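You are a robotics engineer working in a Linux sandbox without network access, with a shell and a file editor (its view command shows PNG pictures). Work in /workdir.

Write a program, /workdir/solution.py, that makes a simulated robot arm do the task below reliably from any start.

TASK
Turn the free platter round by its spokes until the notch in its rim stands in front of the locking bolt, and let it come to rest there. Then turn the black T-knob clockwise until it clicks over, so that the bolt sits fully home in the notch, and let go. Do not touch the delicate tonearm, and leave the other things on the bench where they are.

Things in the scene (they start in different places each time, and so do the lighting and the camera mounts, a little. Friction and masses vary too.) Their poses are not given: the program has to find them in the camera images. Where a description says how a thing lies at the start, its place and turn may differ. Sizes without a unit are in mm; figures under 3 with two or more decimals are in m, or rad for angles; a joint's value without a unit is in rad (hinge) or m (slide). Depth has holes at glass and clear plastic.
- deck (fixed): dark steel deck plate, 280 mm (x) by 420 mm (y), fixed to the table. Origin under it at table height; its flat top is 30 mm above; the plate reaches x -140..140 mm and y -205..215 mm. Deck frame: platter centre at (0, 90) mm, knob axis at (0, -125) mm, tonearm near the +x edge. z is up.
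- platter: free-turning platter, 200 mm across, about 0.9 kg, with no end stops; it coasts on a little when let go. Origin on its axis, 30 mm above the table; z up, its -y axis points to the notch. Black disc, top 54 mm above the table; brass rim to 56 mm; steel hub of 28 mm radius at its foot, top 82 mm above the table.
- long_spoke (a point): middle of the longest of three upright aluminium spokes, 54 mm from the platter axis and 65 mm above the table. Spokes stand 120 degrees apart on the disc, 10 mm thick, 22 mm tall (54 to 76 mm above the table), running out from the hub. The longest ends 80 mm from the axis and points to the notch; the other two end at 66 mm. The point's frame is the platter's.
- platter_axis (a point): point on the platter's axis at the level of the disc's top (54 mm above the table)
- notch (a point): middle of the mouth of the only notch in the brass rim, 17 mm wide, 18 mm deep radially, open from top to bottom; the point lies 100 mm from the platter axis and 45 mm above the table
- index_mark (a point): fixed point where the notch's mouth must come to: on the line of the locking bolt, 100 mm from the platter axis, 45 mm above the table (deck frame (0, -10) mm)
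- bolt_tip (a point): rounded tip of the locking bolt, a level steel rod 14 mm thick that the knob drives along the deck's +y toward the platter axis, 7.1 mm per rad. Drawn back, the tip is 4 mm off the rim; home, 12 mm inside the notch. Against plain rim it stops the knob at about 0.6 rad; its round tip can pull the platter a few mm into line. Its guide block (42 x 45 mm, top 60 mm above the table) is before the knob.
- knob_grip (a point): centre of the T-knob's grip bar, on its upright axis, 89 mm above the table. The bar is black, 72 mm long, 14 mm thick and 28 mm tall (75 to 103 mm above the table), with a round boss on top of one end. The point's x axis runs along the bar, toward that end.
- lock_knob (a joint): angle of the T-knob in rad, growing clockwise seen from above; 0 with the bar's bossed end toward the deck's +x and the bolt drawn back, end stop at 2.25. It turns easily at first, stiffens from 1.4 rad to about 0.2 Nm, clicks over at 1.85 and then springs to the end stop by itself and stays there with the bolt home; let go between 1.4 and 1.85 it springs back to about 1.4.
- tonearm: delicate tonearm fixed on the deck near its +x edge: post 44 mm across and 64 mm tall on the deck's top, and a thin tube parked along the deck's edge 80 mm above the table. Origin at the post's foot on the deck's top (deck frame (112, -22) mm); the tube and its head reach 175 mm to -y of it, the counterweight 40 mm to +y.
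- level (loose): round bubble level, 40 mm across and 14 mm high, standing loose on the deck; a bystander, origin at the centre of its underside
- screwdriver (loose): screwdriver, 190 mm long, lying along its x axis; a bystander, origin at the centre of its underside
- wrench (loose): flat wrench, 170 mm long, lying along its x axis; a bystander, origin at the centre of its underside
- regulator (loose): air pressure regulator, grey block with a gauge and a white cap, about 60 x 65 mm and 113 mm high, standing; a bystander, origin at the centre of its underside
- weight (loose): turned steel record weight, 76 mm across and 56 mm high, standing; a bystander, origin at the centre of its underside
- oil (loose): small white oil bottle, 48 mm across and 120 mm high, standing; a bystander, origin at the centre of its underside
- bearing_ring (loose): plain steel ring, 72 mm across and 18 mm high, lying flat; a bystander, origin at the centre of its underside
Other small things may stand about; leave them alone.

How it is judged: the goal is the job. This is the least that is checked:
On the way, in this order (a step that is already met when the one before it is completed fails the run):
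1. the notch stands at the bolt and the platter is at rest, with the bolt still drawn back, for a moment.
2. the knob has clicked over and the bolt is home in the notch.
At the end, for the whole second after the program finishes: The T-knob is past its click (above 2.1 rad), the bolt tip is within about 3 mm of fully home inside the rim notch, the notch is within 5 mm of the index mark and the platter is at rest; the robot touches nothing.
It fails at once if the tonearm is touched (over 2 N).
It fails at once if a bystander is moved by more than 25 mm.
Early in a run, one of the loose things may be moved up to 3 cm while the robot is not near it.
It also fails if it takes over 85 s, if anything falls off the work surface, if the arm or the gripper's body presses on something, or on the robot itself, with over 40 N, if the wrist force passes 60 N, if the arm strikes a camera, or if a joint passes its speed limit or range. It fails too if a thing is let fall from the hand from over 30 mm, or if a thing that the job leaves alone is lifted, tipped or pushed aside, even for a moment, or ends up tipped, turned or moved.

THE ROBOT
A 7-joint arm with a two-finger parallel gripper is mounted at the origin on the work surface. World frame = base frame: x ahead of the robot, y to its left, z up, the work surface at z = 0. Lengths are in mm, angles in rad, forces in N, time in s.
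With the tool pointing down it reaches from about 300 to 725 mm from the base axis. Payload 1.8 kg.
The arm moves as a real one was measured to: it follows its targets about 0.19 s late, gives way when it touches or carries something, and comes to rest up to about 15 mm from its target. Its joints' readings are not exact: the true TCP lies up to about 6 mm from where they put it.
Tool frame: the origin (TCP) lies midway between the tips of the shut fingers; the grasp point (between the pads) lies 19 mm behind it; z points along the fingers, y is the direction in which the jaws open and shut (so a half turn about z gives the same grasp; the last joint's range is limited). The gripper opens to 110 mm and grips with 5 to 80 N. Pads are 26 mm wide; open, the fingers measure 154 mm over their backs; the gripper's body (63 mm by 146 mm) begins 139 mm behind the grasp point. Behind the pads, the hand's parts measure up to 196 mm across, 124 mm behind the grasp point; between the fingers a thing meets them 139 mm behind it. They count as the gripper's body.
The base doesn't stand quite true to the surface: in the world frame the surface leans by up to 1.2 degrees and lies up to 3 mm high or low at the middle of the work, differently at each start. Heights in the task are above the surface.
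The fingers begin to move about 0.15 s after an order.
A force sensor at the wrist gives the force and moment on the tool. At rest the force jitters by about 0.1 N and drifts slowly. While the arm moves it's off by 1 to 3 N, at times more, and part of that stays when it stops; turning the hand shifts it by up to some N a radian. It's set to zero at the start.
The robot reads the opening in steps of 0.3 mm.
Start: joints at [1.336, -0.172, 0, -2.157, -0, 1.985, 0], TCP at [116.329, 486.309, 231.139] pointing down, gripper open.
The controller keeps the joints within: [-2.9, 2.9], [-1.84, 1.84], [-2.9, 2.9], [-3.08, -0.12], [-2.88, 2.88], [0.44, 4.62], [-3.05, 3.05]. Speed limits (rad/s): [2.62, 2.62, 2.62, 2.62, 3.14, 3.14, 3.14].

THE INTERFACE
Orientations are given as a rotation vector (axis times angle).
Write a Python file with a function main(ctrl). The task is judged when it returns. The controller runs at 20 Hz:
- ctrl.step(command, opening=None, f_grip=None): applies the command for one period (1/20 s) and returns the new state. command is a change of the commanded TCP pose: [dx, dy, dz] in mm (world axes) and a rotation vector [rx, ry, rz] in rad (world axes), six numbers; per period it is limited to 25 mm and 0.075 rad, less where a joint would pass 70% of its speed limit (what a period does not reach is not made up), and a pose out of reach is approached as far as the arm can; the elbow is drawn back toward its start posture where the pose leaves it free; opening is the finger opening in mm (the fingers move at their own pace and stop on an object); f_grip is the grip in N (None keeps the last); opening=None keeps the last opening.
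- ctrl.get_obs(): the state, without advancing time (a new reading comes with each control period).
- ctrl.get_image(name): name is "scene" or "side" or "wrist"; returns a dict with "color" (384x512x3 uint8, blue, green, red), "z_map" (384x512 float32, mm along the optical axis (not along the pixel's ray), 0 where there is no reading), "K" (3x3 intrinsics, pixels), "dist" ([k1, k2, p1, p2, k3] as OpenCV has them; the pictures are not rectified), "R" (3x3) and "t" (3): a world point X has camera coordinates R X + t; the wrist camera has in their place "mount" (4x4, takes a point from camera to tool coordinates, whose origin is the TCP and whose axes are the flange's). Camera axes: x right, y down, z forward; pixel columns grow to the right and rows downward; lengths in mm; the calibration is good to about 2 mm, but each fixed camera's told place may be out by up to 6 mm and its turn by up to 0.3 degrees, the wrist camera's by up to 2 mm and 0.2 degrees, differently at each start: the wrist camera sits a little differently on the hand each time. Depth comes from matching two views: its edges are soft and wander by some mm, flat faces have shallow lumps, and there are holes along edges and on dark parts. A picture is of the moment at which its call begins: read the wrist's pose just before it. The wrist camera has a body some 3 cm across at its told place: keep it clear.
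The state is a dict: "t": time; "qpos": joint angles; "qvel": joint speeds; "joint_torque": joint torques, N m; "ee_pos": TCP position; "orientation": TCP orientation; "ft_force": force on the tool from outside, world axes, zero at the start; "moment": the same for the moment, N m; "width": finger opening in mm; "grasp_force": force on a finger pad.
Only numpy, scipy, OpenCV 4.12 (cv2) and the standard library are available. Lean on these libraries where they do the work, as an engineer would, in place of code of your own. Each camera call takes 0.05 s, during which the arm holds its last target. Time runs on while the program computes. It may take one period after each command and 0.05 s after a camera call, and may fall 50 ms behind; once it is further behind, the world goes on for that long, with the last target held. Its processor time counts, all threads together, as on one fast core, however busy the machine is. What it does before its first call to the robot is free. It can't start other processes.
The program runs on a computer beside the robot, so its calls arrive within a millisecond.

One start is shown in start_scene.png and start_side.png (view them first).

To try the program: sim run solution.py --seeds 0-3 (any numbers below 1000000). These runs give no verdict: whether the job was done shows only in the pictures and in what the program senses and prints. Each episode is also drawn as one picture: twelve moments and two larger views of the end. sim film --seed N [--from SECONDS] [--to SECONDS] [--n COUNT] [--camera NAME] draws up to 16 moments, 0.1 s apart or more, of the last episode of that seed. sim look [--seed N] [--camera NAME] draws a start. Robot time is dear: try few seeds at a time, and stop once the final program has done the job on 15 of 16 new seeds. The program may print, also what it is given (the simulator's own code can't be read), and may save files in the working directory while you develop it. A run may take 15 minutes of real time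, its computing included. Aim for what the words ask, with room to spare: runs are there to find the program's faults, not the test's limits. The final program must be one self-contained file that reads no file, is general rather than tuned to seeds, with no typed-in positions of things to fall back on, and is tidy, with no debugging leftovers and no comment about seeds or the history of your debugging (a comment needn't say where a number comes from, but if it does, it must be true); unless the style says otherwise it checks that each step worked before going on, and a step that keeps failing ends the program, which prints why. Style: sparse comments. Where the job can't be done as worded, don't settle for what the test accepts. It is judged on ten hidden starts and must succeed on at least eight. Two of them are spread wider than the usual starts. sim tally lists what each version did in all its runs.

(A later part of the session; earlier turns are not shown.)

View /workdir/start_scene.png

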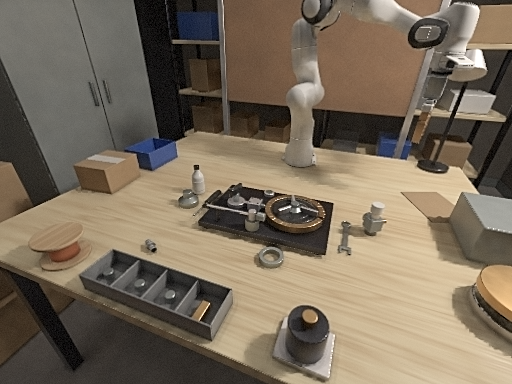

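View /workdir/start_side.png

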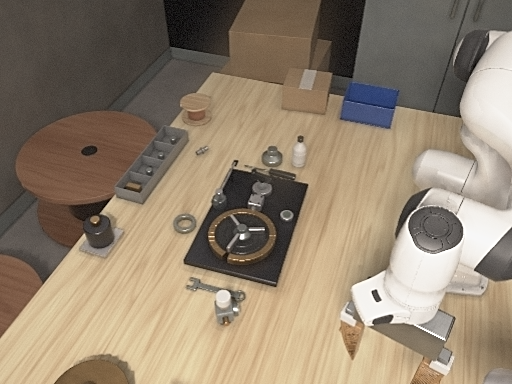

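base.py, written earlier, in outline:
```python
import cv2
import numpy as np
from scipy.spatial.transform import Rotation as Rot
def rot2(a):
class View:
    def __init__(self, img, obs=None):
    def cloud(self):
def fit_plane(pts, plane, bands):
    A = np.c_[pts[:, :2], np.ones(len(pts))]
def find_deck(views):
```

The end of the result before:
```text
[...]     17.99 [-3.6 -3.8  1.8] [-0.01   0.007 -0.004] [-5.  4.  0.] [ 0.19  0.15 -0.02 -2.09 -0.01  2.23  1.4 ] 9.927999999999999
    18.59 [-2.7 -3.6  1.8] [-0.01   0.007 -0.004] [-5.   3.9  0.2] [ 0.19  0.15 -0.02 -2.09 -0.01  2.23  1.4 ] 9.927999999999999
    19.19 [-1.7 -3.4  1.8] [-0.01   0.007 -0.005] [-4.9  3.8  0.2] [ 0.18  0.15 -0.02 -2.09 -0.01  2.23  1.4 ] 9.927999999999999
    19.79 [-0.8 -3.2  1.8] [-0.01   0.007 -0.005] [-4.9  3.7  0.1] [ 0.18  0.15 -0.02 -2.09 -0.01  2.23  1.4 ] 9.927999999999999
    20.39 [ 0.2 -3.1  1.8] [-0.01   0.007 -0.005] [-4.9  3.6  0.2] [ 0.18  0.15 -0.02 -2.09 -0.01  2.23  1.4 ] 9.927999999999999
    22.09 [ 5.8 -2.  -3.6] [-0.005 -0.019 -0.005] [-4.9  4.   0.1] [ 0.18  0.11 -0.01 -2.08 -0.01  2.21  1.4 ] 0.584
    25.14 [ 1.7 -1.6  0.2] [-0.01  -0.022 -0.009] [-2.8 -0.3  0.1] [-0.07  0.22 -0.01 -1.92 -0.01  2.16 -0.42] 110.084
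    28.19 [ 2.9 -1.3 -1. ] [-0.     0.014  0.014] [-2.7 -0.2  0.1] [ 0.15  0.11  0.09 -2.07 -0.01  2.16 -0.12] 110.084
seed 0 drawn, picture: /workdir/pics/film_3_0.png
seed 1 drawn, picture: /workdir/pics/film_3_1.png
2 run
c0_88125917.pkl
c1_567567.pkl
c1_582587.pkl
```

```bash
cd /workdir; cat > v.py <<'E'
from base import *
import pickle,glob
for n,f in enumerate(sorted(glob.glob('d/c1*'))):
    raw,V,L,(c,yaw,pl)=pickle.load(open(f,'rb'))
    I=[cv2.resize(v[1]['color'],None,fx=1.3,fy=1.3,interpolation=cv2.INTER_CUBIC) for v in V]
    cv2.imwrite(f'm{n}.png',np.vstack([np.hstack(I[:3]),np.hstack(I[3:])]))
E
python3 v.py
```

View /workdir/m0.png

View /workdir/m1.png

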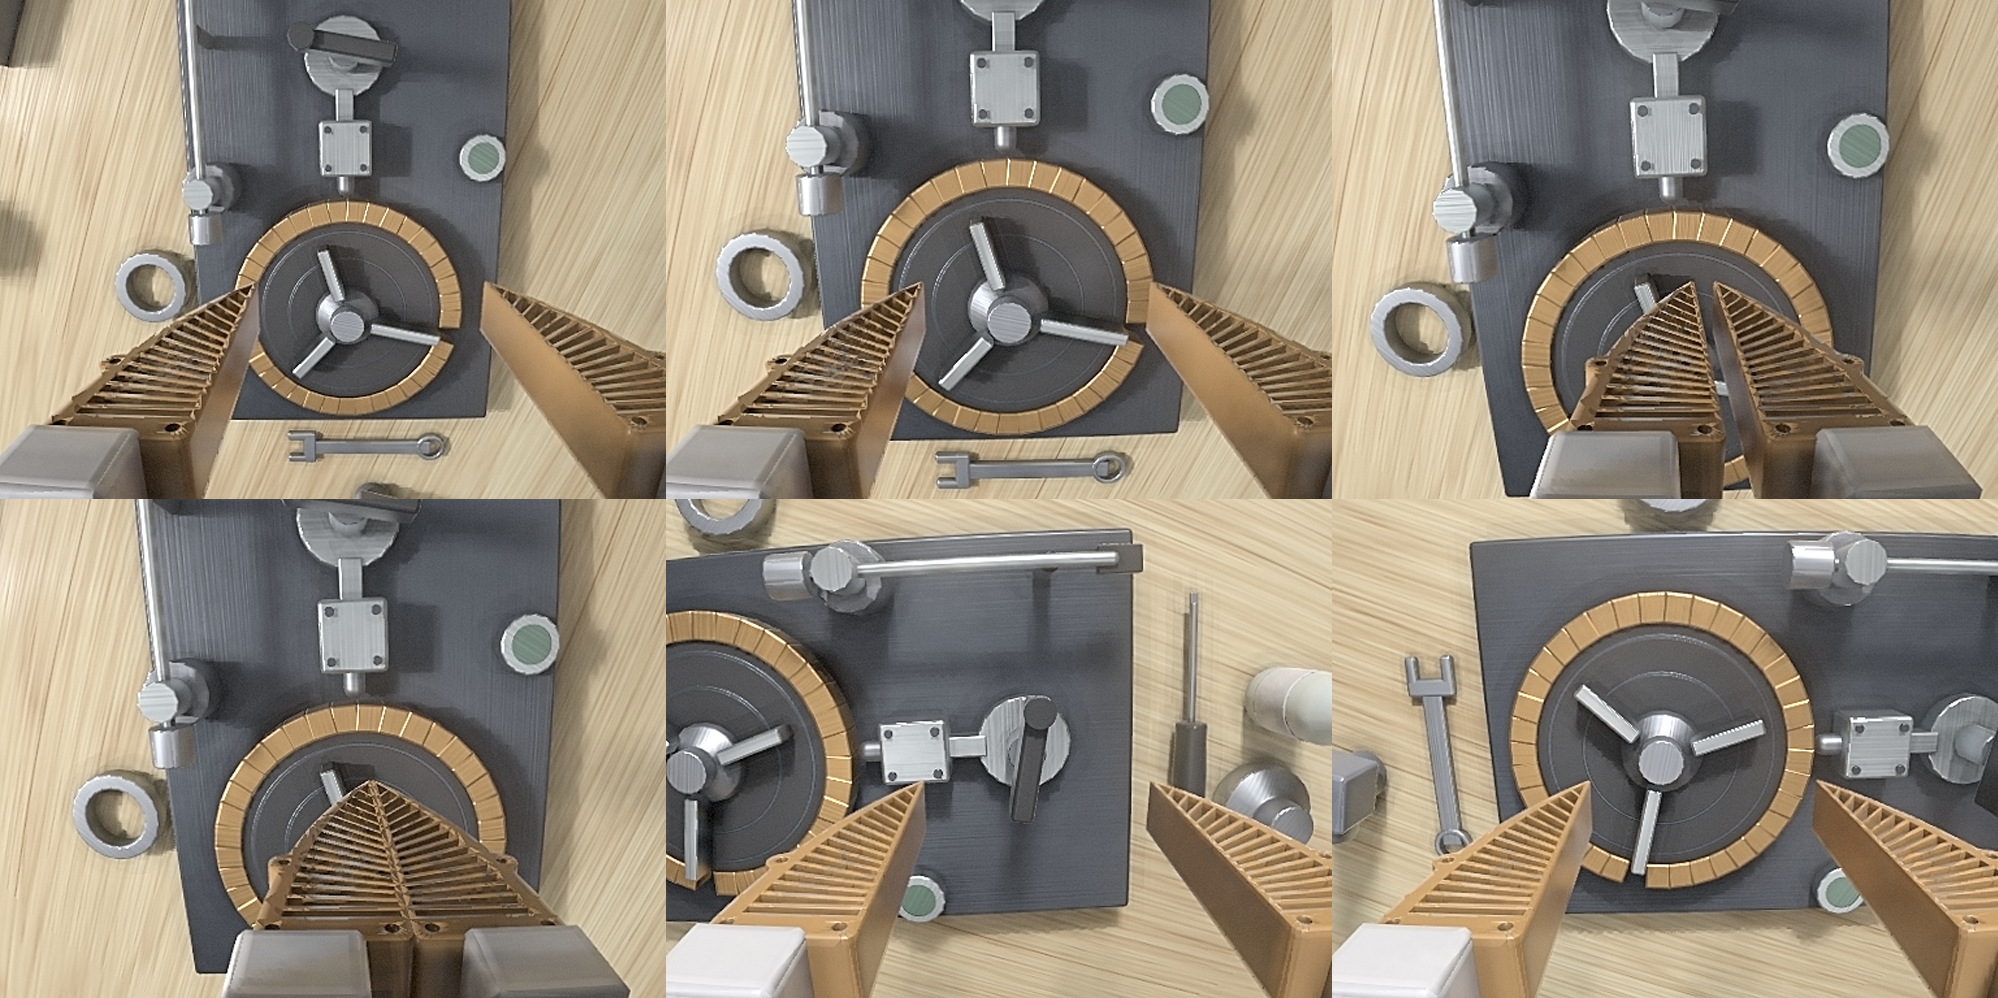

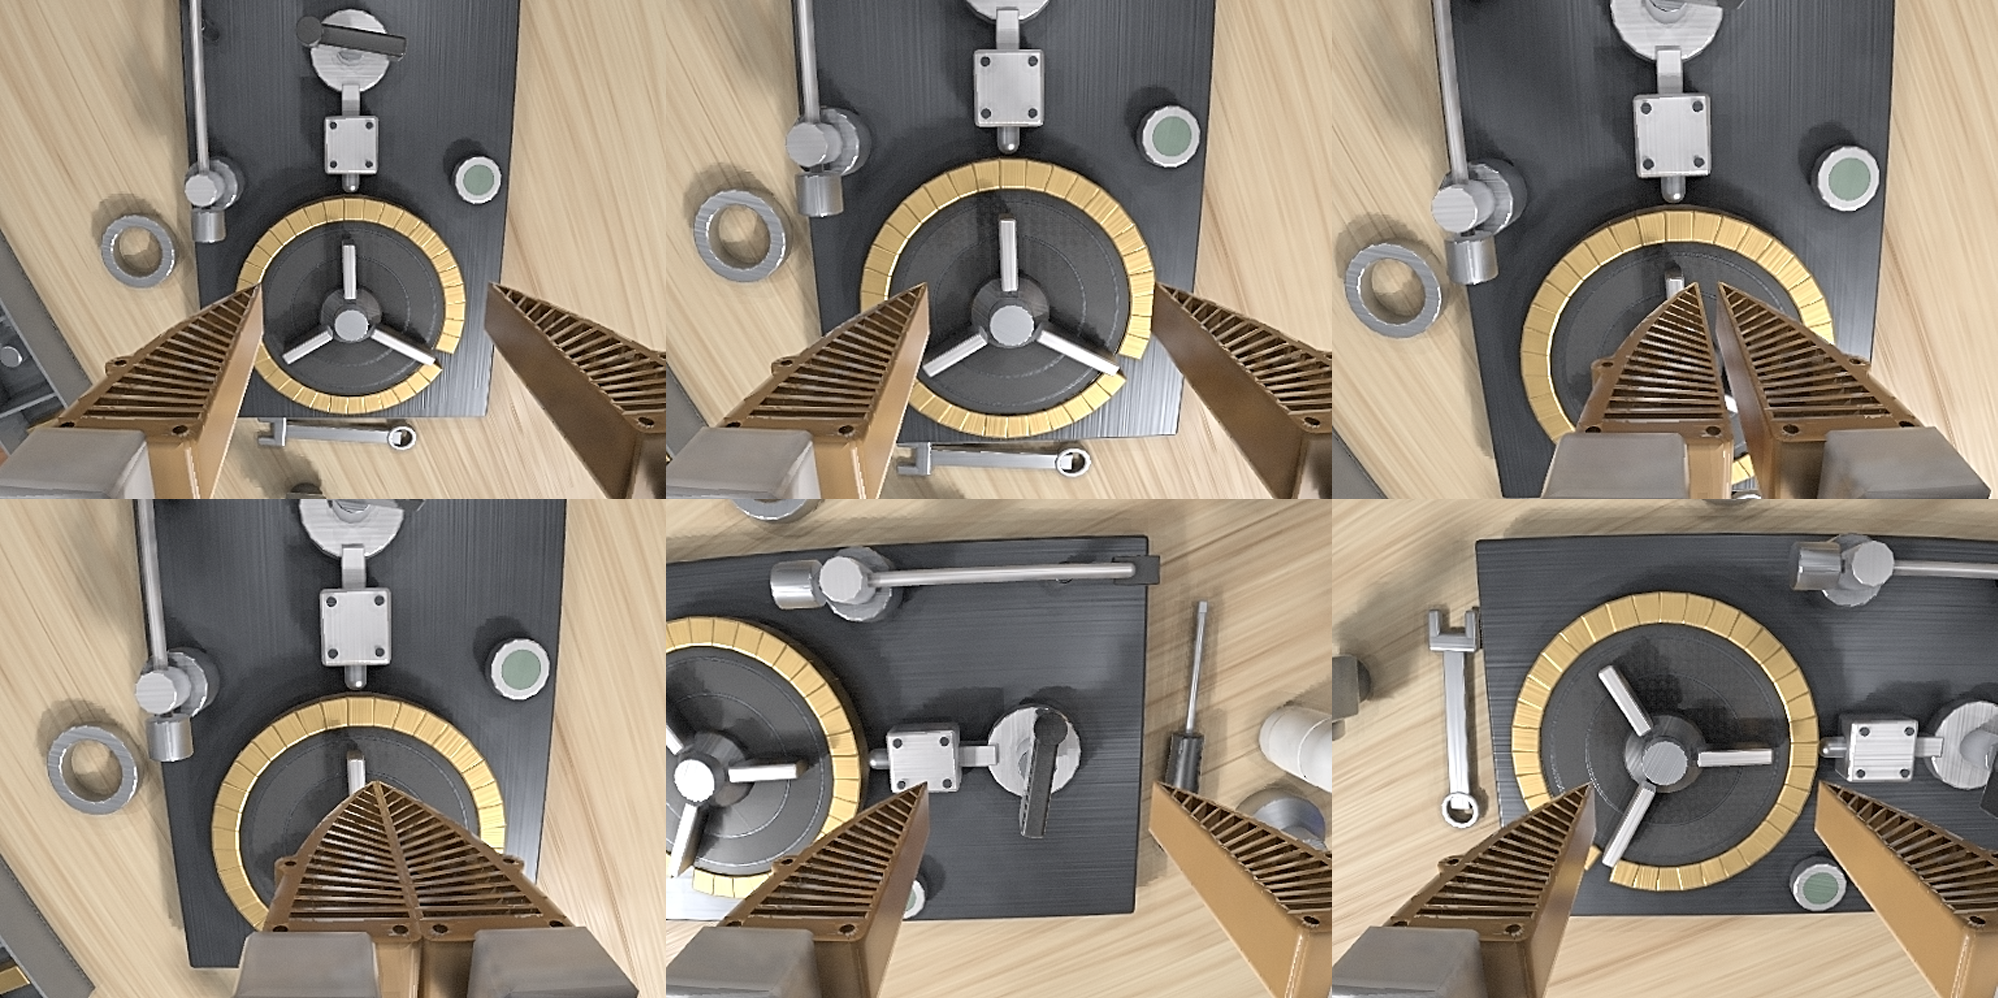

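```bash
cd /workdir; cat > v.py <<'E'
from base import *
import pickle,glob
np.set_printoptions(suppress=True,precision=3,linewidth=150)
rows=[]
for n,f in enumerate(sorted(glob.glob('d/c1*'))):
    raw,V,L,(c,yaw,pl)=pickle.load(open(f,'rb'))
    print(pl);row=[]
    for k,(o,im) in enumerate(V):
        v=View(im,o);p=v.cloud();q=(p[:,:2]-c)@rot2(yaw)
        m=(abs(q[:,0])<130)&(abs(q[:,1])<195)
        P=fit_plane(p[m],pl+[0,0,30],(12,6,3,2));h=p[:,2]-p[:,:2]@P[:2]-P[2]+30
        r=np.hypot(q[:,0],q[:,1]-90)
        print(k,P[:2],c@P[:2]+P[2],'rim',np.median(h[(abs(r-91)<4)&(h<70)]),'block',np.median(h[np.hypot(q[:,0],q[:,1]+52)<12]),'table',np.median(h[abs(h)<8]), np.std(h[m&(abs(h-30)<4)]))
        if k in(0,1,4):
            gx,gy=np.meshgrid(np.arange(-150,150,.5),np.arange(220,-210,-.5))
            xy=np.c_[gx.ravel(),gy.ravel()]@rot2(yaw).T+c
            X=np.c_[xy,xy@P[:2]+P[2]+26]
            uv=cv2.projectPoints(X,cv2.Rodrigues(v.R)[0],v.t,v.K,v.dist)[0].reshape(*gx.shape,2).astype('f4')
            if k==1:row.append(cv2.remap(v.color,uv,None,cv2.INTER_CUBIC))
            H=np.zeros(gx.shape+(3,),'u1');col=cv2.applyColorMap(np.clip((h-20)*2.7,0,255).astype('u1')[:,None],20)[:,0]
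            for i in np.argsort(h):
                if h[i]<120:cv2.circle(H,(int((q[i,0]+150)*2),int((220-q[i,1])*2)),1,col[i].tolist(),-1)
            if k!=0:row.append(H)
    rows.append(np.hstack(row))
    o,im=V[3];v=View(im,dict(orientation=np.zeros(3),ee_pos=np.zeros(3)));p=v.cloud()
    for z in range(-60,10,10):
        s=p[abs(p[:,2]-z)<3]
        if len(s):print(z,np.percentile(s[:,0],[5,50,95]),np.percentile(s[:,1],[1,50,99]))
cv2.imwrite('m.png',np.vstack(rows))
for o,p,r in L[100:200:3]:print(round(o['t'],2),p,o['ee_pos']-p)
E
python3 v.py
```

View /workdir/m.png

```text
[-0.018 -0.003  9.104]
0 [-0.006 -0.01 ] 31.077075132039408 rim 55.89077542871699 block 59.76796339706238 table -0.034388562765673925 0.9466224728364183
1 [-0.006 -0.007] 31.450279882130044 rim 55.82784455364623 block 59.88184759888581 table -0.05786876663388263 0.8604514563173213
2 [-0.006 -0.008] 31.152747296559262 rim 55.895456326757035 block 59.80770527294975 table -0.10405047136804768 0.8190737795498624
3 [-0.006 -0.008] 31.187883908125816 rim 55.95938597832127 block 59.85309188159342 table -0.10082709415823743 0.8425706910846377
4 [-0.009 -0.009] 29.612743501036633 rim 56.0240897336971 block 250.67781924386742 table 0.03150424917522443 0.8353369875647443
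5 [-0.006 -0.006] 31.33531054705775 rim 55.92557742138833 block 60.05668106392428 table -0.004807719264064758 0.8680217700815108
-60 [ 9.64  10.988 11.977] [-35.008  -1.547  33.895]
-50 [ 9.167 10.755 11.826] [-31.58   -1.599  31.509]
-40 [ 9.    10.692 11.864] [-34.546  -2.235  31.86 ]
-30 [ 5.829 10.429 11.624] [-33.037  -0.659  30.354]
-20 [ 0.489 10.374 11.538] [-58.221  -0.39   43.722]
-10 [-4.183 10.37  11.897] [-41.518  -0.267  46.995]
0 [-23.177   6.674   9.88 ] [-56.6    -0.383  40.72 ]
[-0.004  0.012 -1.418]
0 [ 0.01  -0.001] 34.72159790996922 rim 55.67725268847577 block 59.74629732920373 table 0.021928708495085658 0.9381887668395716
1 [0.01 0.  ] 34.806476418704875 rim 55.775397355726795 block 59.97982424614432 table 0.010812583412404209 0.857124320983952
2 [0.01 0.  ] 34.58500419853177 rim 55.76060332993535 block 59.932573783231284 table -0.031701357715881784 0.8151576386655761
3 [ 0.01 -0.  ] 34.583210351338955 rim 55.76108209120084 block 59.92746969506743 table 0.02078168118233137 0.8382421994184112
4 [0.006 0.003] 33.70949960926349 rim 55.95419012288288 block 82.8689766783742 table 0.04159020307416128 0.8223895325171887
5 [0.01  0.005] 34.56351906691815 rim 55.84068719543319 block 59.9668593321296 table 0.05560042887561778 0.8795024213459162
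-60 [ 9.702 10.88  12.119] [-30.308   0.26   34.403]
-50 [ 9.211 10.723 11.974] [-33.69    0.901  35.179]
-40 [ 8.967 10.654 11.763] [-26.944   1.009  31.219]
-30 [ 8.465 10.71  11.731] [-28.775   0.722  32.533]
-20 [ 4.09  10.725 11.751] [-21.682   1.355  39.072]
-10 [ 4.832 10.566 11.652] [-24.458   0.642  26.579]
0 [-35.325   7.862  10.79 ] [-49.467   1.551  67.992]
5.67 [590.688 -69.11  229.707] [ 2.186 -1.443 -2.885]
5.82 [591.425 -67.453 225.627] [ 1.48  -2.81   1.109]
5.97 [592.879 -64.189 217.587] [ 0.086 -4.631  8.537]
6.12 [594.853 -59.755 206.667] [-2.277 -5.897 15.372]
6.27 [597.152 -54.591 193.947] [-5.645 -6.442 19.374]
6.42 [599.582 -49.134 180.507] [-6.19  -6.832 20.373]
6.57 [601.946 -43.823 167.427] [-6.007 -6.87  19.198]
6.72 [604.05  -39.097 155.787] [-5.824 -6.369 17.013]
6.87 [605.699 -35.394 146.667] [-5.478 -5.312 13.968]
7.02 [606.697 -33.153 141.147] [-4.903 -3.653  9.708]
7.17 [606.904 -32.687 140.   ] [-4.092 -1.528  4.354]
7.32 [606.904 -32.687 140.   ] [-3.729 -0.576  1.983]
7.47 [606.904 -32.687 140.   ] [-3.622 -0.72   1.911]
7.62 [606.904 -32.687 140.   ] [-3.582 -0.817  1.861]
7.77 [606.904 -32.687 140.   ] [-3.543 -0.592  1.843]
7.92 [606.904 -32.687 140.   ] [-3.53  -0.277  1.793]
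8.07 [606.904 -32.687 140.   ] [-3.508 -0.006  1.756]
8.27 [606.749 -33.036 139.618] [-3.331  0.549  2.122]
8.42 [606.    -34.717 137.778] [-2.53   2.151  3.942]
8.57 [604.764 -37.495 134.738] [-1.255  3.877  6.458]
8.72 [603.186 -41.039 130.858] [-0.467  5.029  8.009]
8.87 [601.412 -45.022 126.498] [-0.254  5.725  8.671]
9.02 [599.59  -49.115 122.018] [-0.29   6.112  8.857]
9.17 [597.866 -52.988 117.778] [-0.416  6.192  8.611]
9.32 [596.385 -56.314 114.138] [-0.717  5.715  7.88 ]
9.47 [595.295 -58.762 111.458] [-1.258  4.674  6.699]
9.62 [594.742 -60.004 110.098] [-2.012  3.274  5.132]
9.77 [594.702 -60.094 110.   ] [-2.807  2.011  3.576]
9.92 [594.702 -60.094 110.   ] [-2.987  1.993  3.232]
10.07 [594.702 -60.094 110.   ] [-2.867  2.459  3.224]
10.22 [594.702 -60.094 110.   ] [-2.835  2.709  3.211]
10.37 [594.702 -60.094 110.   ] [-2.831  2.736  3.2  ]
10.52 [594.702 -60.094 110.   ] [-2.834  2.668  3.189]
10.67 [594.702 -60.094 110.   ] [-2.826  2.656  3.186]
```

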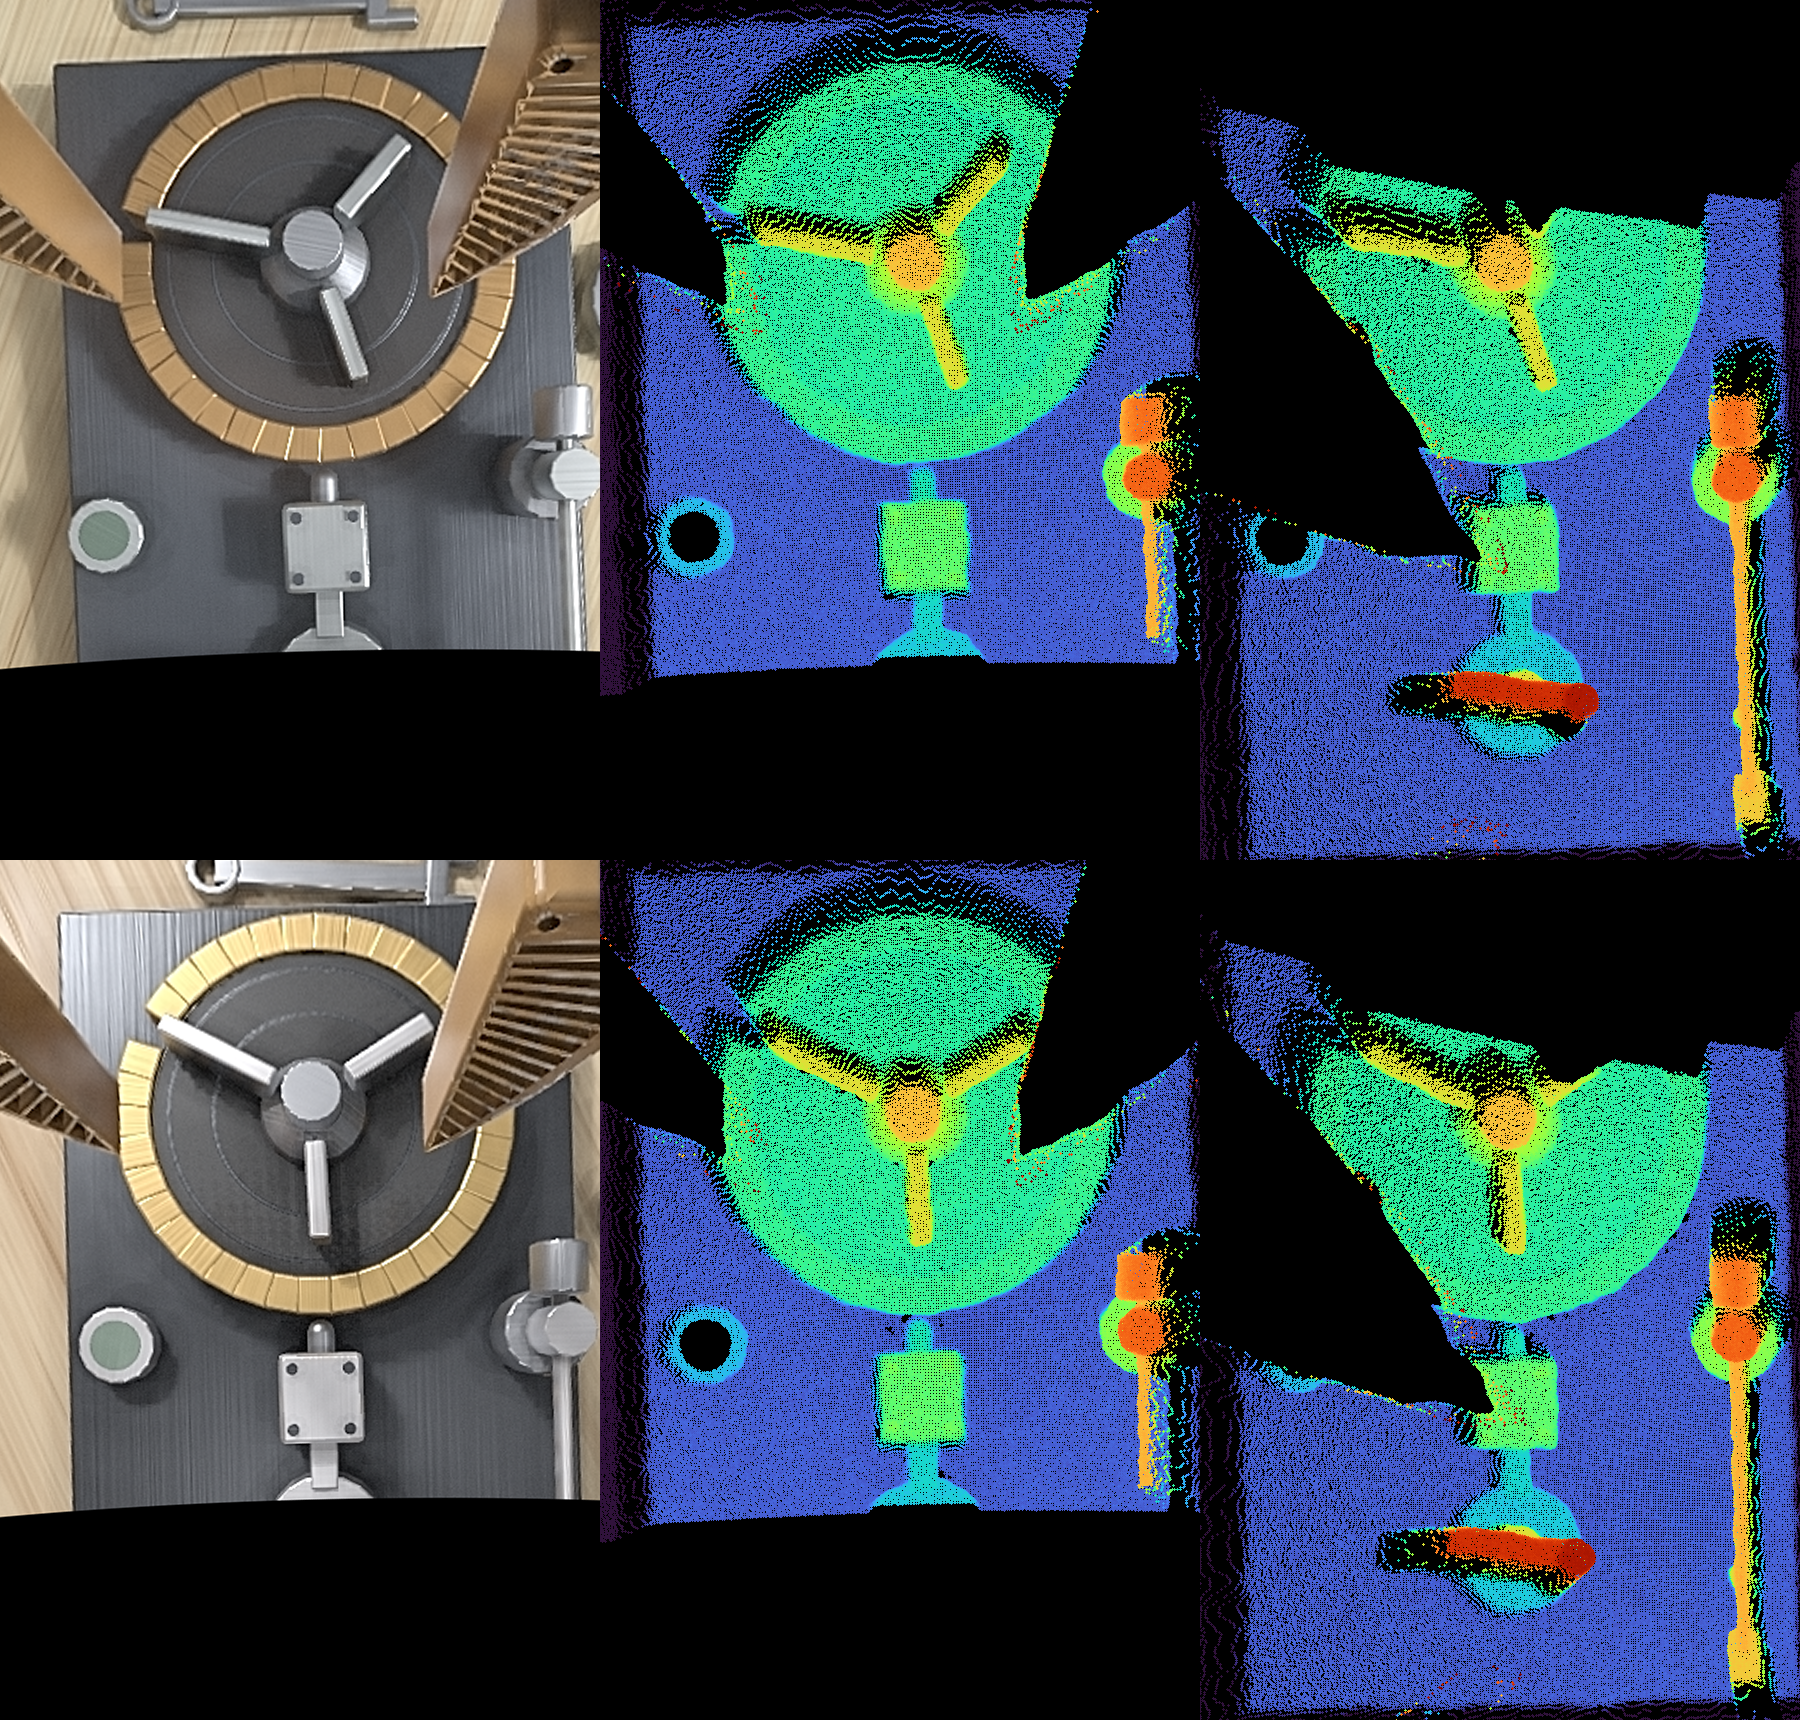

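```bash
cd /workdir; cat > solution.py <<'E'
"""Turn the platter until its notch faces the bolt, then lock it with the T-knob.

Most geometry is in the platter frame: origin on the platter axis at table height,
x toward the bolt, z up. Lengths in mm, angles in rad.
"""
from collections import deque

import cv2
import numpy as np
from scipy.ndimage import gaussian_filter1d
from scipy.optimize import least_squares
from scipy.spatial.transform import Rotation

DT = 0.05
DECK_TOP, RIM_TOP, BLOCK_TOP, BAR_TOP = 30.0, 56.0, 60.0, 103.0
RIM_INNER, RIM_OUTER, NOTCH_WIDTH = 82.0, 100.0, 17.0
BLOCK_X, BLOCK_WIDTH = 143.0, 42.0
KNOB_X, KNOB_RELEASE, KNOB_LOCKED = 215.0, 2.2, 2.1

SPOKE_GRIP_RADIUS, SPOKE_GRIP_Z, KNOB_GRIP_Z = 60.0, 63.0, 83.0
SPOKE_HOVER_Z, TRAVEL_Z = 105.0, 140.0
WIDE_OPEN, HALF_OPEN = 110.0, 48.0
SPOKE_FORCE, KNOB_FORCE = 8.0, 30.0
NOTCH_AIM, NOTCH_TOLERANCE = 0.6, 1.5
WRIST_RANGE = 2.8
ATTEMPTS = 3


class Failure(Exception):
    """A step did not work."""


def wrap(angle):
    return (angle + np.pi) % (2 * np.pi) - np.pi


def about_z(angle):
    return Rotation.from_euler("z", angle)


def grid(x, y, z):
    return np.stack(np.broadcast_arrays(x, y, z), axis=-1)


def polar(radius, angle, z):
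    return grid(radius * np.cos(angle), radius * np.sin(angle), z)


class Frame:
    def __init__(self, origin, rot):
        self.origin, self.rot = origin, rot

    def to_world(self, points):
        return points @ self.rot.as_matrix().T + self.origin

    def to_local(self, points):
        return (points - self.origin) @ self.rot.as_matrix()

    def moved(self, shift=(0, 0, 0), turn=(0, 0, 0)):
        return Frame(self.to_world(np.array(shift)), self.rot * Rotation.from_rotvec(turn))

    def tool_pose(self, point, yaw):
        """World pose of the tool pointing down at a local point, its x axis at yaw."""
        return self.to_world(np.array(point)), self.rot * Rotation.from_euler("xz", [np.pi, yaw])


# ---------------------------------------------------------------- perception

class View:
    def __init__(self, image, obs):
        self.color, self.depth = image["color"].astype(np.float32), image["z_map"]
        self.K, self.dist = image["K"], image["dist"]
        if "mount" in image:
            tool, mount = Rotation.from_rotvec(obs["orientation"]), image["mount"]
            self.camera = Frame(obs["ee_pos"] + tool.as_matrix() @ mount[:3, 3],
                                tool * Rotation.from_matrix(mount[:3, :3]))
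        else:
            self.camera = Frame(-image["R"].T @ image["t"], Rotation.from_matrix(image["R"].T))

    def cloud(self, stride=1):
        v, u = stride * np.array(np.nonzero(self.depth[::stride, ::stride]))
        rays = cv2.undistortPoints(np.float32(np.c_[u, v])[:, None], self.K, self.dist)[:, 0]
        return self.camera.to_world(np.c_[rays, np.ones(len(rays))] * self.depth[v, u, None])

    def sample(self, points):
        """Colours at a 2-D array of world points, and which of the points are in plain view."""
        local = self.camera.to_local(points)
        pixels = cv2.projectPoints(local.reshape(-1, 3), np.zeros(3), np.zeros(3), self.K, self.dist)[0]
        pixels = np.float32(pixels).reshape(*points.shape[:2], 2)
        depth = cv2.remap(self.depth, pixels, None, cv2.INTER_NEAREST, borderValue=-1)
        visible = (depth == 0) | (depth > local[..., 2] - 10)
        return cv2.remap(self.color, pixels, None, cv2.INTER_LINEAR), visible


def brassiness(color):
    return (color[..., 1] + color[..., 2]) / 2 - color[..., 0]


def level_frame(frame, points, height, bands):
    """Tilt and lift a frame so that the surface near the given local height lies at it."""
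    basis, rise = np.c_[points[:, :2], np.ones(len(points))], points[:, 2] - height
    plane = np.zeros(3)
    for band in bands:
        near = np.abs(rise - basis @ plane) < band
        if near.sum() < 100:
            raise Failure("too little depth on the supporting surface")
        plane = np.linalg.lstsq(basis[near], rise[near], rcond=None)[0]
    return frame.moved((0, 0, plane[2]), (plane[1], -plane[0], 0))


def outside_deck(points):
    return np.maximum(np.abs(points[..., 0] - 85) - 210, np.abs(points[..., 1]) - 140)


def find_deck(views):
    """Rough platter frame, from matching the deck's relief to a height map of the bench."""
    cell, corner, shape, half = 6.0, np.array([0.0, -660.0]), (190, 220), 48
    total, count = np.zeros(shape), np.zeros(shape)
    for view in views:
        points = view.cloud()
        index = np.floor((points[:, :2] - corner) / cell).astype(int)
        keep = ((index >= 0) & (index < shape)).all(axis=1) & (np.abs(points[:, 2] - 55) < 85)
        points, index = points[keep], tuple(index[keep].T)
        table = level_frame(Frame(np.zeros(3), Rotation.identity()), points[::5], 0, (20, 10, 5, 3))
        np.add.at(total, index, table.to_local(points)[:, 2])
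        np.add.at(count, index, 1)
    height = np.where(count > 0, total / np.maximum(count, 1), np.inf)
    layers = np.float32(np.dstack([height < 12, np.abs(height - DECK_TOP) < 9, np.abs(height - 62) < 18]))

    ticks = cell * np.arange(-half, half + 1)
    window, middle = grid(ticks[:, None], ticks, 0.0), np.array([85.0, 0, 0])
    matches = []
    for heading in np.radians(np.arange(0, 360, 4)):
        local = window @ about_z(heading).as_matrix() + middle
        outside, platter = outside_deck(local), np.linalg.norm(local, axis=-1) < RIM_OUTER
        template = np.float32(np.dstack([(outside > 0) & (outside < 25), (outside <= 0) & ~platter, platter]))
        _, score, _, (col, row) = cv2.minMaxLoc(cv2.matchTemplate(layers, template, cv2.TM_CCORR))
        matches.append((score / template.sum(), heading, row, col))
    score, heading, row, col = max(matches)
    if score < 0.4:
        raise Failure("the deck is not in the fixed cameras' pictures")
    x, y = corner + cell * (np.array([row, col]) + half + 0.5)
    return table.moved((x, y, 0), (0, 0, heading)).moved(-middle)


def fit_platter(view, frame):
    """Level the frame on the deck's top and centre it on the brass rim's inner edge."""
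    points = frame.to_local(view.cloud(stride=4))
    frame = level_frame(frame, points[outside_deck(points) < -10], DECK_TOP, (13, 6, 3, 2))
    angles = np.radians(np.arange(0, 360, 3))
    for reach in (16, 5):
        radii = RIM_INNER + np.linspace(-reach, reach, 41)
        color, visible = view.sample(frame.to_world(polar(radii, angles[:, None], RIM_TOP)))
        pitch = radii[1] - radii[0]
        slope = gaussian_filter1d(brassiness(color), 1 / pitch, axis=1, order=1) / pitch
        good = (visible.mean(axis=1) > 0.95) & (slope.max(axis=1) > 4)
        if good.sum() < 15:
            raise Failure("the platter's rim is not in view")
        edge = polar(radii[slope.argmax(axis=1)], angles, 0.0)[good, :2]
        fit = least_squares(lambda centre: np.linalg.norm(edge - centre, axis=1) - RIM_INNER,
                            np.zeros(2), loss="soft_l1", f_scale=0.4)
        frame = frame.moved((*fit.x, 0))
    if np.median(np.abs(fit.fun)) > 1.5:
        raise Failure("what was taken for the rim is not round")
    return frame


def stripe_response(profile, pitch, width):
    """How strongly a profile rises half a width before each sample and falls half a width after."""
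    slope = gaussian_filter1d(profile, 1 / pitch, order=1) / pitch
    at = pitch * np.arange(len(profile))
    rise = np.interp(at - width / 2, at, slope, left=0)
    fall = -np.interp(at + width / 2, at, slope, right=0)
    return np.sqrt(np.maximum(rise, 0) * np.maximum(fall, 0))


def fit_bolt_line(view, frame):
    """Turn the frame so that its x axis runs through the middle of the bolt's guide block."""
    x, y, z = frame.to_local(view.cloud(stride=3)).T
    top = (np.abs(x - BLOCK_X) < 16) & (np.abs(y) < 45) & (np.abs(z - BLOCK_TOP) < 4)
    if top.sum() < 30:
        raise Failure("the bolt's guide block is not in view")
    frame = frame.moved(turn=(0, 0, np.arctan2(y[top].mean(), x[top].mean())))

    pitch = 0.1
    across, along = np.arange(-30, 30, pitch), BLOCK_X + np.linspace(-15, 15, 11)
    color, _ = view.sample(frame.to_world(grid(along[:, None], across, BLOCK_TOP - 1)))
    response = stripe_response(color.mean(axis=(0, 2)), pitch, BLOCK_WIDTH) * (np.abs(across) < 3)
    if response.max() < 4:  # glare can wash the edges out; the depth estimate then stands
        return frame
    return frame.moved(turn=(0, 0, across[response.argmax()] / BLOCK_X))


def find_notch(view, frame, near=0.0, span=3.4):
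    """Angle of the gap in the brass rim."""
    radii, pitch = np.linspace(86, 96, 5), 0.1
    angles = near + np.arange(-span, span, pitch / radii.mean())
    color, visible = view.sample(frame.to_world(polar(radii[:, None], angles, RIM_TOP)))
    brass, visible = brassiness(color).mean(axis=0), visible.mean(axis=0) > 0.3
    rim_level = np.percentile(brass, 75)
    response = stripe_response(-brass, pitch, NOTCH_WIDTH) * (visible & (brass < 0.5 * rim_level))
    if response.max() < max(0.08 * rim_level, 1):
        raise Failure("the notch is not in view")
    return angles[response.argmax()]


def find_knob_angle(view, frame):
    """The knob's angle, from the direction of its bar; its travel is under half a turn."""
    points = frame.to_local(view.cloud()) - (KNOB_X, 0, BAR_TOP)
    bar = points[(np.linalg.norm(points[:, :2], axis=1) < 45) & (np.abs(points[:, 2] - 2) < 8), :2]
    if len(bar) < 100:
        raise Failure("the knob's bar is not in view")
    dx, dy = cv2.fitLine(np.float32(bar), cv2.DIST_L2, 0, 0.01, 0.01)[:2, 0]
    return (np.arctan2(dx, dy) + 0.45) % np.pi - 0.45


# -------------------------------------------------------------------- motion

class Arm:
    """Follows a reference pose, integrating away the offset that joint friction leaves."""
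    LAG_STEPS = 4

    def __init__(self, ctrl):
        self.ctrl, self.obs = ctrl, ctrl.get_obs()
        self.reference = self.command = self.pose()
        self.history = deque([self.reference], maxlen=self.LAG_STEPS)
        self.bias = np.zeros(6)

    def pose(self):
        return np.array(self.obs["ee_pos"]), Rotation.from_rotvec(self.obs["orientation"])

    def look(self, camera="wrist"):
        self.obs = self.ctrl.get_obs()
        return View(self.ctrl.get_image(camera), self.obs)

    def step(self, reference, correct=True, **gripper):
        if correct:
            error = pose_change(self.pose(), self.history[0])
            self.bias += 2.0 * DT * error
            self.bias[:3] += 2.0 * DT * np.tanh(error[:3])
            limit = np.repeat([18.0, 0.05], 3)
            self.bias = np.clip(self.bias, -limit, limit)
        self.reference = reference
        self.history.append(reference)
        command = pose_plus(reference, self.bias)
        self.obs = self.ctrl.step(pose_change(self.command, command), **gripper)
        self.command = command

    def follow(self, path, duration, correct=True, max_force=30.0, max_twist=np.inf):
        """Run along path(0..1) with smooth ends, giving up if the load on the wrist grows too much."""
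        start = self.obs
        for phase in np.linspace(0, np.pi, int(duration / DT) + 2)[1:]:
            self.step(path((1 - np.cos(phase)) / 2), correct)
            force = np.linalg.norm(self.obs["ft_force"] - start["ft_force"])
            twist = abs(self.obs["moment"][2] - start["moment"][2])
            if force > max_force or twist > max_twist:
                raise Failure(f"the hand met resistance ({force:.0f} N, {twist:.2f} Nm)")

    def move(self, goal, speed=200.0, **options):
        start = self.reference
        change = pose_change(start, goal)
        duration = 0.4 + max(np.linalg.norm(change[:3]) / speed, np.linalg.norm(change[3:]) / 0.85)
        self.follow(lambda s: pose_plus(start, s * change), duration, **options)

    def hold(self, duration, **gripper):
        for _ in range(round(duration / DT)):
            self.step(self.reference, correct=False, **gripper)

    def settle(self, tolerance, timeout):
        for _ in range(round(timeout / DT)):
            self.step(self.reference)
            if np.linalg.norm(self.obs["ee_pos"] - self.reference[0]) < tolerance:
                break

    def grasp(self, thickness, force):
        for opening in np.linspace(thickness + 20, thickness - 6, 16):
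            self.hold(DT, opening=opening, f_grip=force)
        self.hold(0.5, opening=0.0)
        if abs(self.obs["width"] - thickness) > 6:
            raise Failure(f"the fingers shut to {self.obs['width']:.0f} mm on a part {thickness} mm thick")


def pose_change(start, end):
    return np.r_[end[0] - start[0], (end[1] * start[1].inv()).as_rotvec()]


def pose_plus(pose, change):
    return pose[0] + change[:3], Rotation.from_rotvec(change[3:]) * pose[1]


# ---------------------------------------------------------------------- task

class Job:
    def __init__(self, ctrl):
        self.arm = Arm(ctrl)
        self.frame = None
        self.notch = None

    def neutral_yaw(self, point):
        """Hand yaw at a local point for which the last joint is in the middle of its range."""
        x, y, _ = point - self.frame.to_local(np.zeros(3))
        return np.arctan2(y, x)

    def travel(self, point, yaw):
        """Go to a pose above the deck, turning the hand the way round that the last joint allows."""
        start, goal = self.arm.reference, self.frame.tool_pose(point, yaw)
        x, y, _ = (self.frame.rot.inv() * start[1]).apply([1.0, 0, 0])
        here, there = self.neutral_yaw(self.frame.to_local(start[0])), self.neutral_yaw(point)
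        turn = there + wrap(yaw - there) - here - wrap(np.arctan2(y, x) - here)
        rest = pose_change(start, (goal[0], about_z(-turn) * goal[1]))

        def path(s):
            position, rot = pose_plus(start, s * rest)
            return position, about_z(s * turn) * rot

        self.arm.follow(path, 0.4 + max(np.linalg.norm(rest[:3]) / 220, abs(turn) / 0.85))
        self.arm.settle(2.0, 0.4)
        self.arm.hold(0.25)

    def withdraw(self):
        """Let go and rise clear of everything on the deck."""
        position, rot = self.arm.reference
        rise = TRAVEL_Z - self.frame.to_local(position)[2]
        if rise > 10:
            self.arm.hold(0.7, opening=HALF_OPEN)
            self.arm.move((position + (0, 0, rise), rot), speed=100, max_force=np.inf)
        self.arm.hold(DT, opening=WIDE_OPEN)

    def descend(self, point, yaw):
        self.arm.move(self.frame.tool_pose(point, yaw), speed=45, max_force=12)
        self.arm.settle(1.0, 1.2)

    def refit(self):
        view = self.arm.look()
        self.frame = fit_bolt_line(view, fit_platter(view, self.frame))
        return view

    def locate(self):
        self.frame = find_deck([self.arm.look("scene"), self.arm.look("side")])

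    def survey(self):
        """Find the notch from a pose where the fingers hide none of the rim."""
        self.travel((40, -70, 250), np.pi / 2)
        view = self.refit()
        return find_notch(view, self.frame)

    def inspect(self):
        """Measure the notch and knob angles from above the bolt."""
        self.travel((85, 0, TRAVEL_Z), 0.0)
        view = self.refit()
        return find_notch(view, self.frame, span=0.8), find_knob_angle(view, self.frame)

    def grasp_spoke(self, angle, flip=0.0):
        self.travel(polar(SPOKE_GRIP_RADIUS, angle, TRAVEL_Z), angle + flip)
        view = self.arm.look()
        self.frame = fit_platter(view, self.frame)
        if not flip:
            angle = find_notch(view, self.frame, angle, 0.5)
        self.arm.hold(DT, opening=HALF_OPEN)
        self.descend(polar(SPOKE_GRIP_RADIUS, angle, SPOKE_GRIP_Z), angle + flip)
        self.arm.grasp(10, SPOKE_FORCE)
        return angle

    def swing(self, centre, angle, rate, **options):
        """Turn the hand about the upright axis through a local point."""
        position, rot = self.arm.reference
        pivot, axis = self.frame.to_world(np.array(centre)), self.frame.rot.apply([0, 0, 1.0])

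        def path(s):
            turn = Rotation.from_rotvec(s * angle * axis)
            return pivot + turn.apply(position - pivot), turn * rot

        self.arm.follow(path, min(0.8, 10 * abs(angle)) + abs(angle) / rate, **options)

    def trim_platter(self):
        """With the spoke in hand, close the last gap between notch and bolt by sight."""
        previous = np.inf
        for _ in range(20):
            self.arm.hold(0.25)
            view = self.refit()
            offset = find_notch(view, self.frame, span=0.5)
            if abs(offset) * RIM_OUTER < NOTCH_AIM:
                return
            stuck = abs(offset - previous) < 0.002
            nudge = max(0.7 * abs(offset), 0.015 if stuck else 0.0)
            self.swing((0, 0, 0), -np.sign(offset) * nudge, 0.3, correct=False)
            previous = offset

    def align_platter(self):
        notch, self.notch = self.notch, None
        if notch is None:
            notch = self.survey()
        neutral = self.neutral_yaw(np.zeros(3))
        if abs(wrap(notch - neutral)) > WRIST_RANGE:
            # The camera side of the hand cannot face the base: start the turn with the hand reversed.
            notch = self.grasp_spoke(wrap(notch), flip=np.pi)
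            turn = -0.9 * np.sign(notch)
            self.swing((0, 0, 0), turn, 0.5)
            self.arm.hold(0.3)
            self.withdraw()
            notch += turn
        notch = self.grasp_spoke(neutral + wrap(notch - neutral))
        if abs(notch) > 0.1:
            self.swing((0, 0, 0), 0.08 * np.sign(notch) - notch, 0.5)
        self.trim_platter()
        self.arm.hold(0.3)
        self.withdraw()

        first, _ = self.inspect()
        self.arm.hold(0.5)
        view = self.refit()
        self.notch = find_notch(view, self.frame, span=0.8)
        if abs(self.notch - first) * RIM_OUTER > 1:
            raise Failure("the platter is still turning")
        if abs(self.notch) * RIM_OUTER > NOTCH_TOLERANCE:
            raise Failure(f"the notch rests {abs(self.notch) * RIM_OUTER:.1f} mm off the bolt")

    def lock_knob(self):
        self.notch, knob = self.inspect()
        if knob < KNOB_LOCKED:
            self.turn_knob(knob, KNOB_RELEASE)
            self.notch, knob = self.inspect()
        offset = abs(self.notch) * RIM_OUTER
        if knob < KNOB_LOCKED or offset > 3:
            raise Failure(f"the knob stands at {knob:.2f} rad, the notch {offset:.1f} mm off the bolt")
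        print(f"Locked: knob at {knob:.2f} rad, notch {offset:.1f} mm off the bolt line.")

    def turn_knob(self, start, end):
        grip = np.array([KNOB_X, 0, KNOB_GRIP_Z])
        yaw, turn = np.pi / 2 - start, start - end
        if abs(wrap(yaw + turn / 2 - self.neutral_yaw(grip))) > np.pi / 2:
            yaw += np.pi
        self.travel((KNOB_X, 0, TRAVEL_Z), yaw)
        self.frame = fit_platter(self.arm.look(), self.frame)
        self.arm.hold(0.3, opening=HALF_OPEN)
        self.descend(grip, yaw)
        self.arm.grasp(14, KNOB_FORCE)
        self.swing(grip, turn, 0.5, correct=False, max_twist=0.9)
        self.arm.hold(0.4)
        self.withdraw()

    def attempt(self, name, action):
        for _ in range(ATTEMPTS):
            try:
                return action()
            except Failure as failure:
                print(f"{name}: {failure}")
                if self.frame is not None:
                    self.withdraw()
        raise Failure(f"{name} failed {ATTEMPTS} times")


def main(ctrl):
    cv2.setNumThreads(1)
    job = Job(ctrl)
    try:
        job.attempt("finding the deck", job.locate)
        job.attempt("aligning the platter", job.align_platter)
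        job.attempt("locking the knob", job.lock_knob)
    except Failure as failure:
        print(f"Stopped: {failure}.")
E
cat > t.py <<'E'
from solution import *
import pickle,glob,time
np.set_printoptions(suppress=True,precision=2,linewidth=150)
for f in sorted(glob.glob('d/c1*')):
    raw,V,L,_=pickle.load(open(f,'rb'))
    F0=find_deck([View(r,None) for r in raw]);print(F0.origin,F0.rot.as_euler('xyz',degrees=True))
    for o,im in V:
        t=time.process_time()
        try:
            v=View(im,o);F=fit_platter(v,F0);print(F.origin,end=' ');F=fit_bolt_line(v,F);print(F.rot.as_euler('xyz',degrees=True),round(time.process_time()-t,3),end=' ')
        except Failure as e:print(e);continue
        for g in(find_notch,find_knob_angle):
            try:print(round(g(v,F),4),end=' ')
            except Failure as e:print(e,end=' ')
        print()
E
OMP_NUM_THREADS=1 python3 t.py
cat > dbg.txt <<'E'

import pickle,time as _t,sys
_main=main
def main(ctrl):
    np.set_printoptions(suppress=True,precision=2,linewidth=150)
    L=[];V=[];EV=[]
    class C:
        def get_obs(s): return ctrl.get_obs()
        def get_image(s,n):
            o=ctrl.get_obs();im=ctrl.get_image(n);V.append((o,im,n));return im
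        def step(s,*a,**k): return ctrl.step(*a,**k)
    st=Arm.step
    def step(s,*a,**k):
        st(s,*a,**k);L.append((s.obs,s.reference[0],s.reference[1].as_rotvec(),s.bias.copy()))
    Arm.step=step
    G=globals()
    def w(n):
        f=G[n]
        def g(v,F,*a,**k):
            r=f(v,F,*a,**k);Fr=r if isinstance(r,Frame) else F
            EV.append((n,len(V)-1,V[-1][0]['t'],Fr.origin,Fr.rot.as_rotvec(),None if Fr is r else r));return r
        G[n]=g
    for n in('fit_platter','fit_bolt_line','find_notch','find_knob_angle'):w(n)
    try:_main(C())
    finally:
        print('notch',' '.join('%.1f:%.1f'%(e[2],e[5]*100) for e in EV if e[0]=='find_notch'))
        print('knob',' '.join('%.1f:%.3f'%(e[2],e[5]) for e in EV if e[0]=='find_knob_angle'))
        n='d/r_%d.pkl'%(abs(V[0][1]['t'][0])*1000);print(n,EV[0][3] if EV else '',np.degrees(EV[0][4][2]).round() if EV else '','q7',max(abs(l[0]['qpos'][6]) for l in L).round(2))
        pickle.dump((L,V,EV),open(n,'wb'))
E
cat solution.py dbg.txt > dev.py
```

```text
[535.07 153.8   -1.15] [ -1.01   0.24 -68.  ]
[543.83 151.43   0.43] [ -0.49  -0.38 -67.85] 0.036 -1.7956 0.2026 
[543.76 153.18   0.97] [ -0.45  -0.26 -67.78] 0.027 -1.7978 the knob's bar is not in view 
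[542.84 153.08   0.66] [ -0.48  -0.27 -67.67] 0.027 the notch is not in view the knob's bar is not in view 
[543.15 152.79   0.68] [ -0.49  -0.29 -67.77] 0.025 the notch is not in view 0.1214 
[538.47 150.3   -0.89] [ -0.67  -0.3  -67.66] 0.026 the notch is not in view 0.1814 
[542.03 153.24   1.02] [ -0.49  -0.16 -67.71] 0.024 -1.7912 the knob's bar is not in view 
[616.83  -2.17  -4.22] [  -0.52    0.57 -112.  ]
[627.59  -6.78   5.03] [   0.55    0.13 -112.74] 0.028 -2.0846 0.1506 
[627.95  -5.34   5.28] [   0.52    0.24 -112.79] 0.027 -2.0857 the knob's bar is not in view 
[627.87  -5.3    5.11] [   0.51    0.26 -113.04] 0.026 the notch is not in view the knob's bar is not in view 
[627.8   -5.8    4.92] [   0.52    0.17 -113.  ] 0.024 the notch is not in view the knob's bar is not in view 
[624.16  -7.1    4.21] [   0.24    0.29 -113.12] 0.032 -2.0813 0.1562 
[626.85  -5.7    5.4 ] [   0.4     0.45 -112.54] 0.032 -2.0571 the knob's bar is not in view
```

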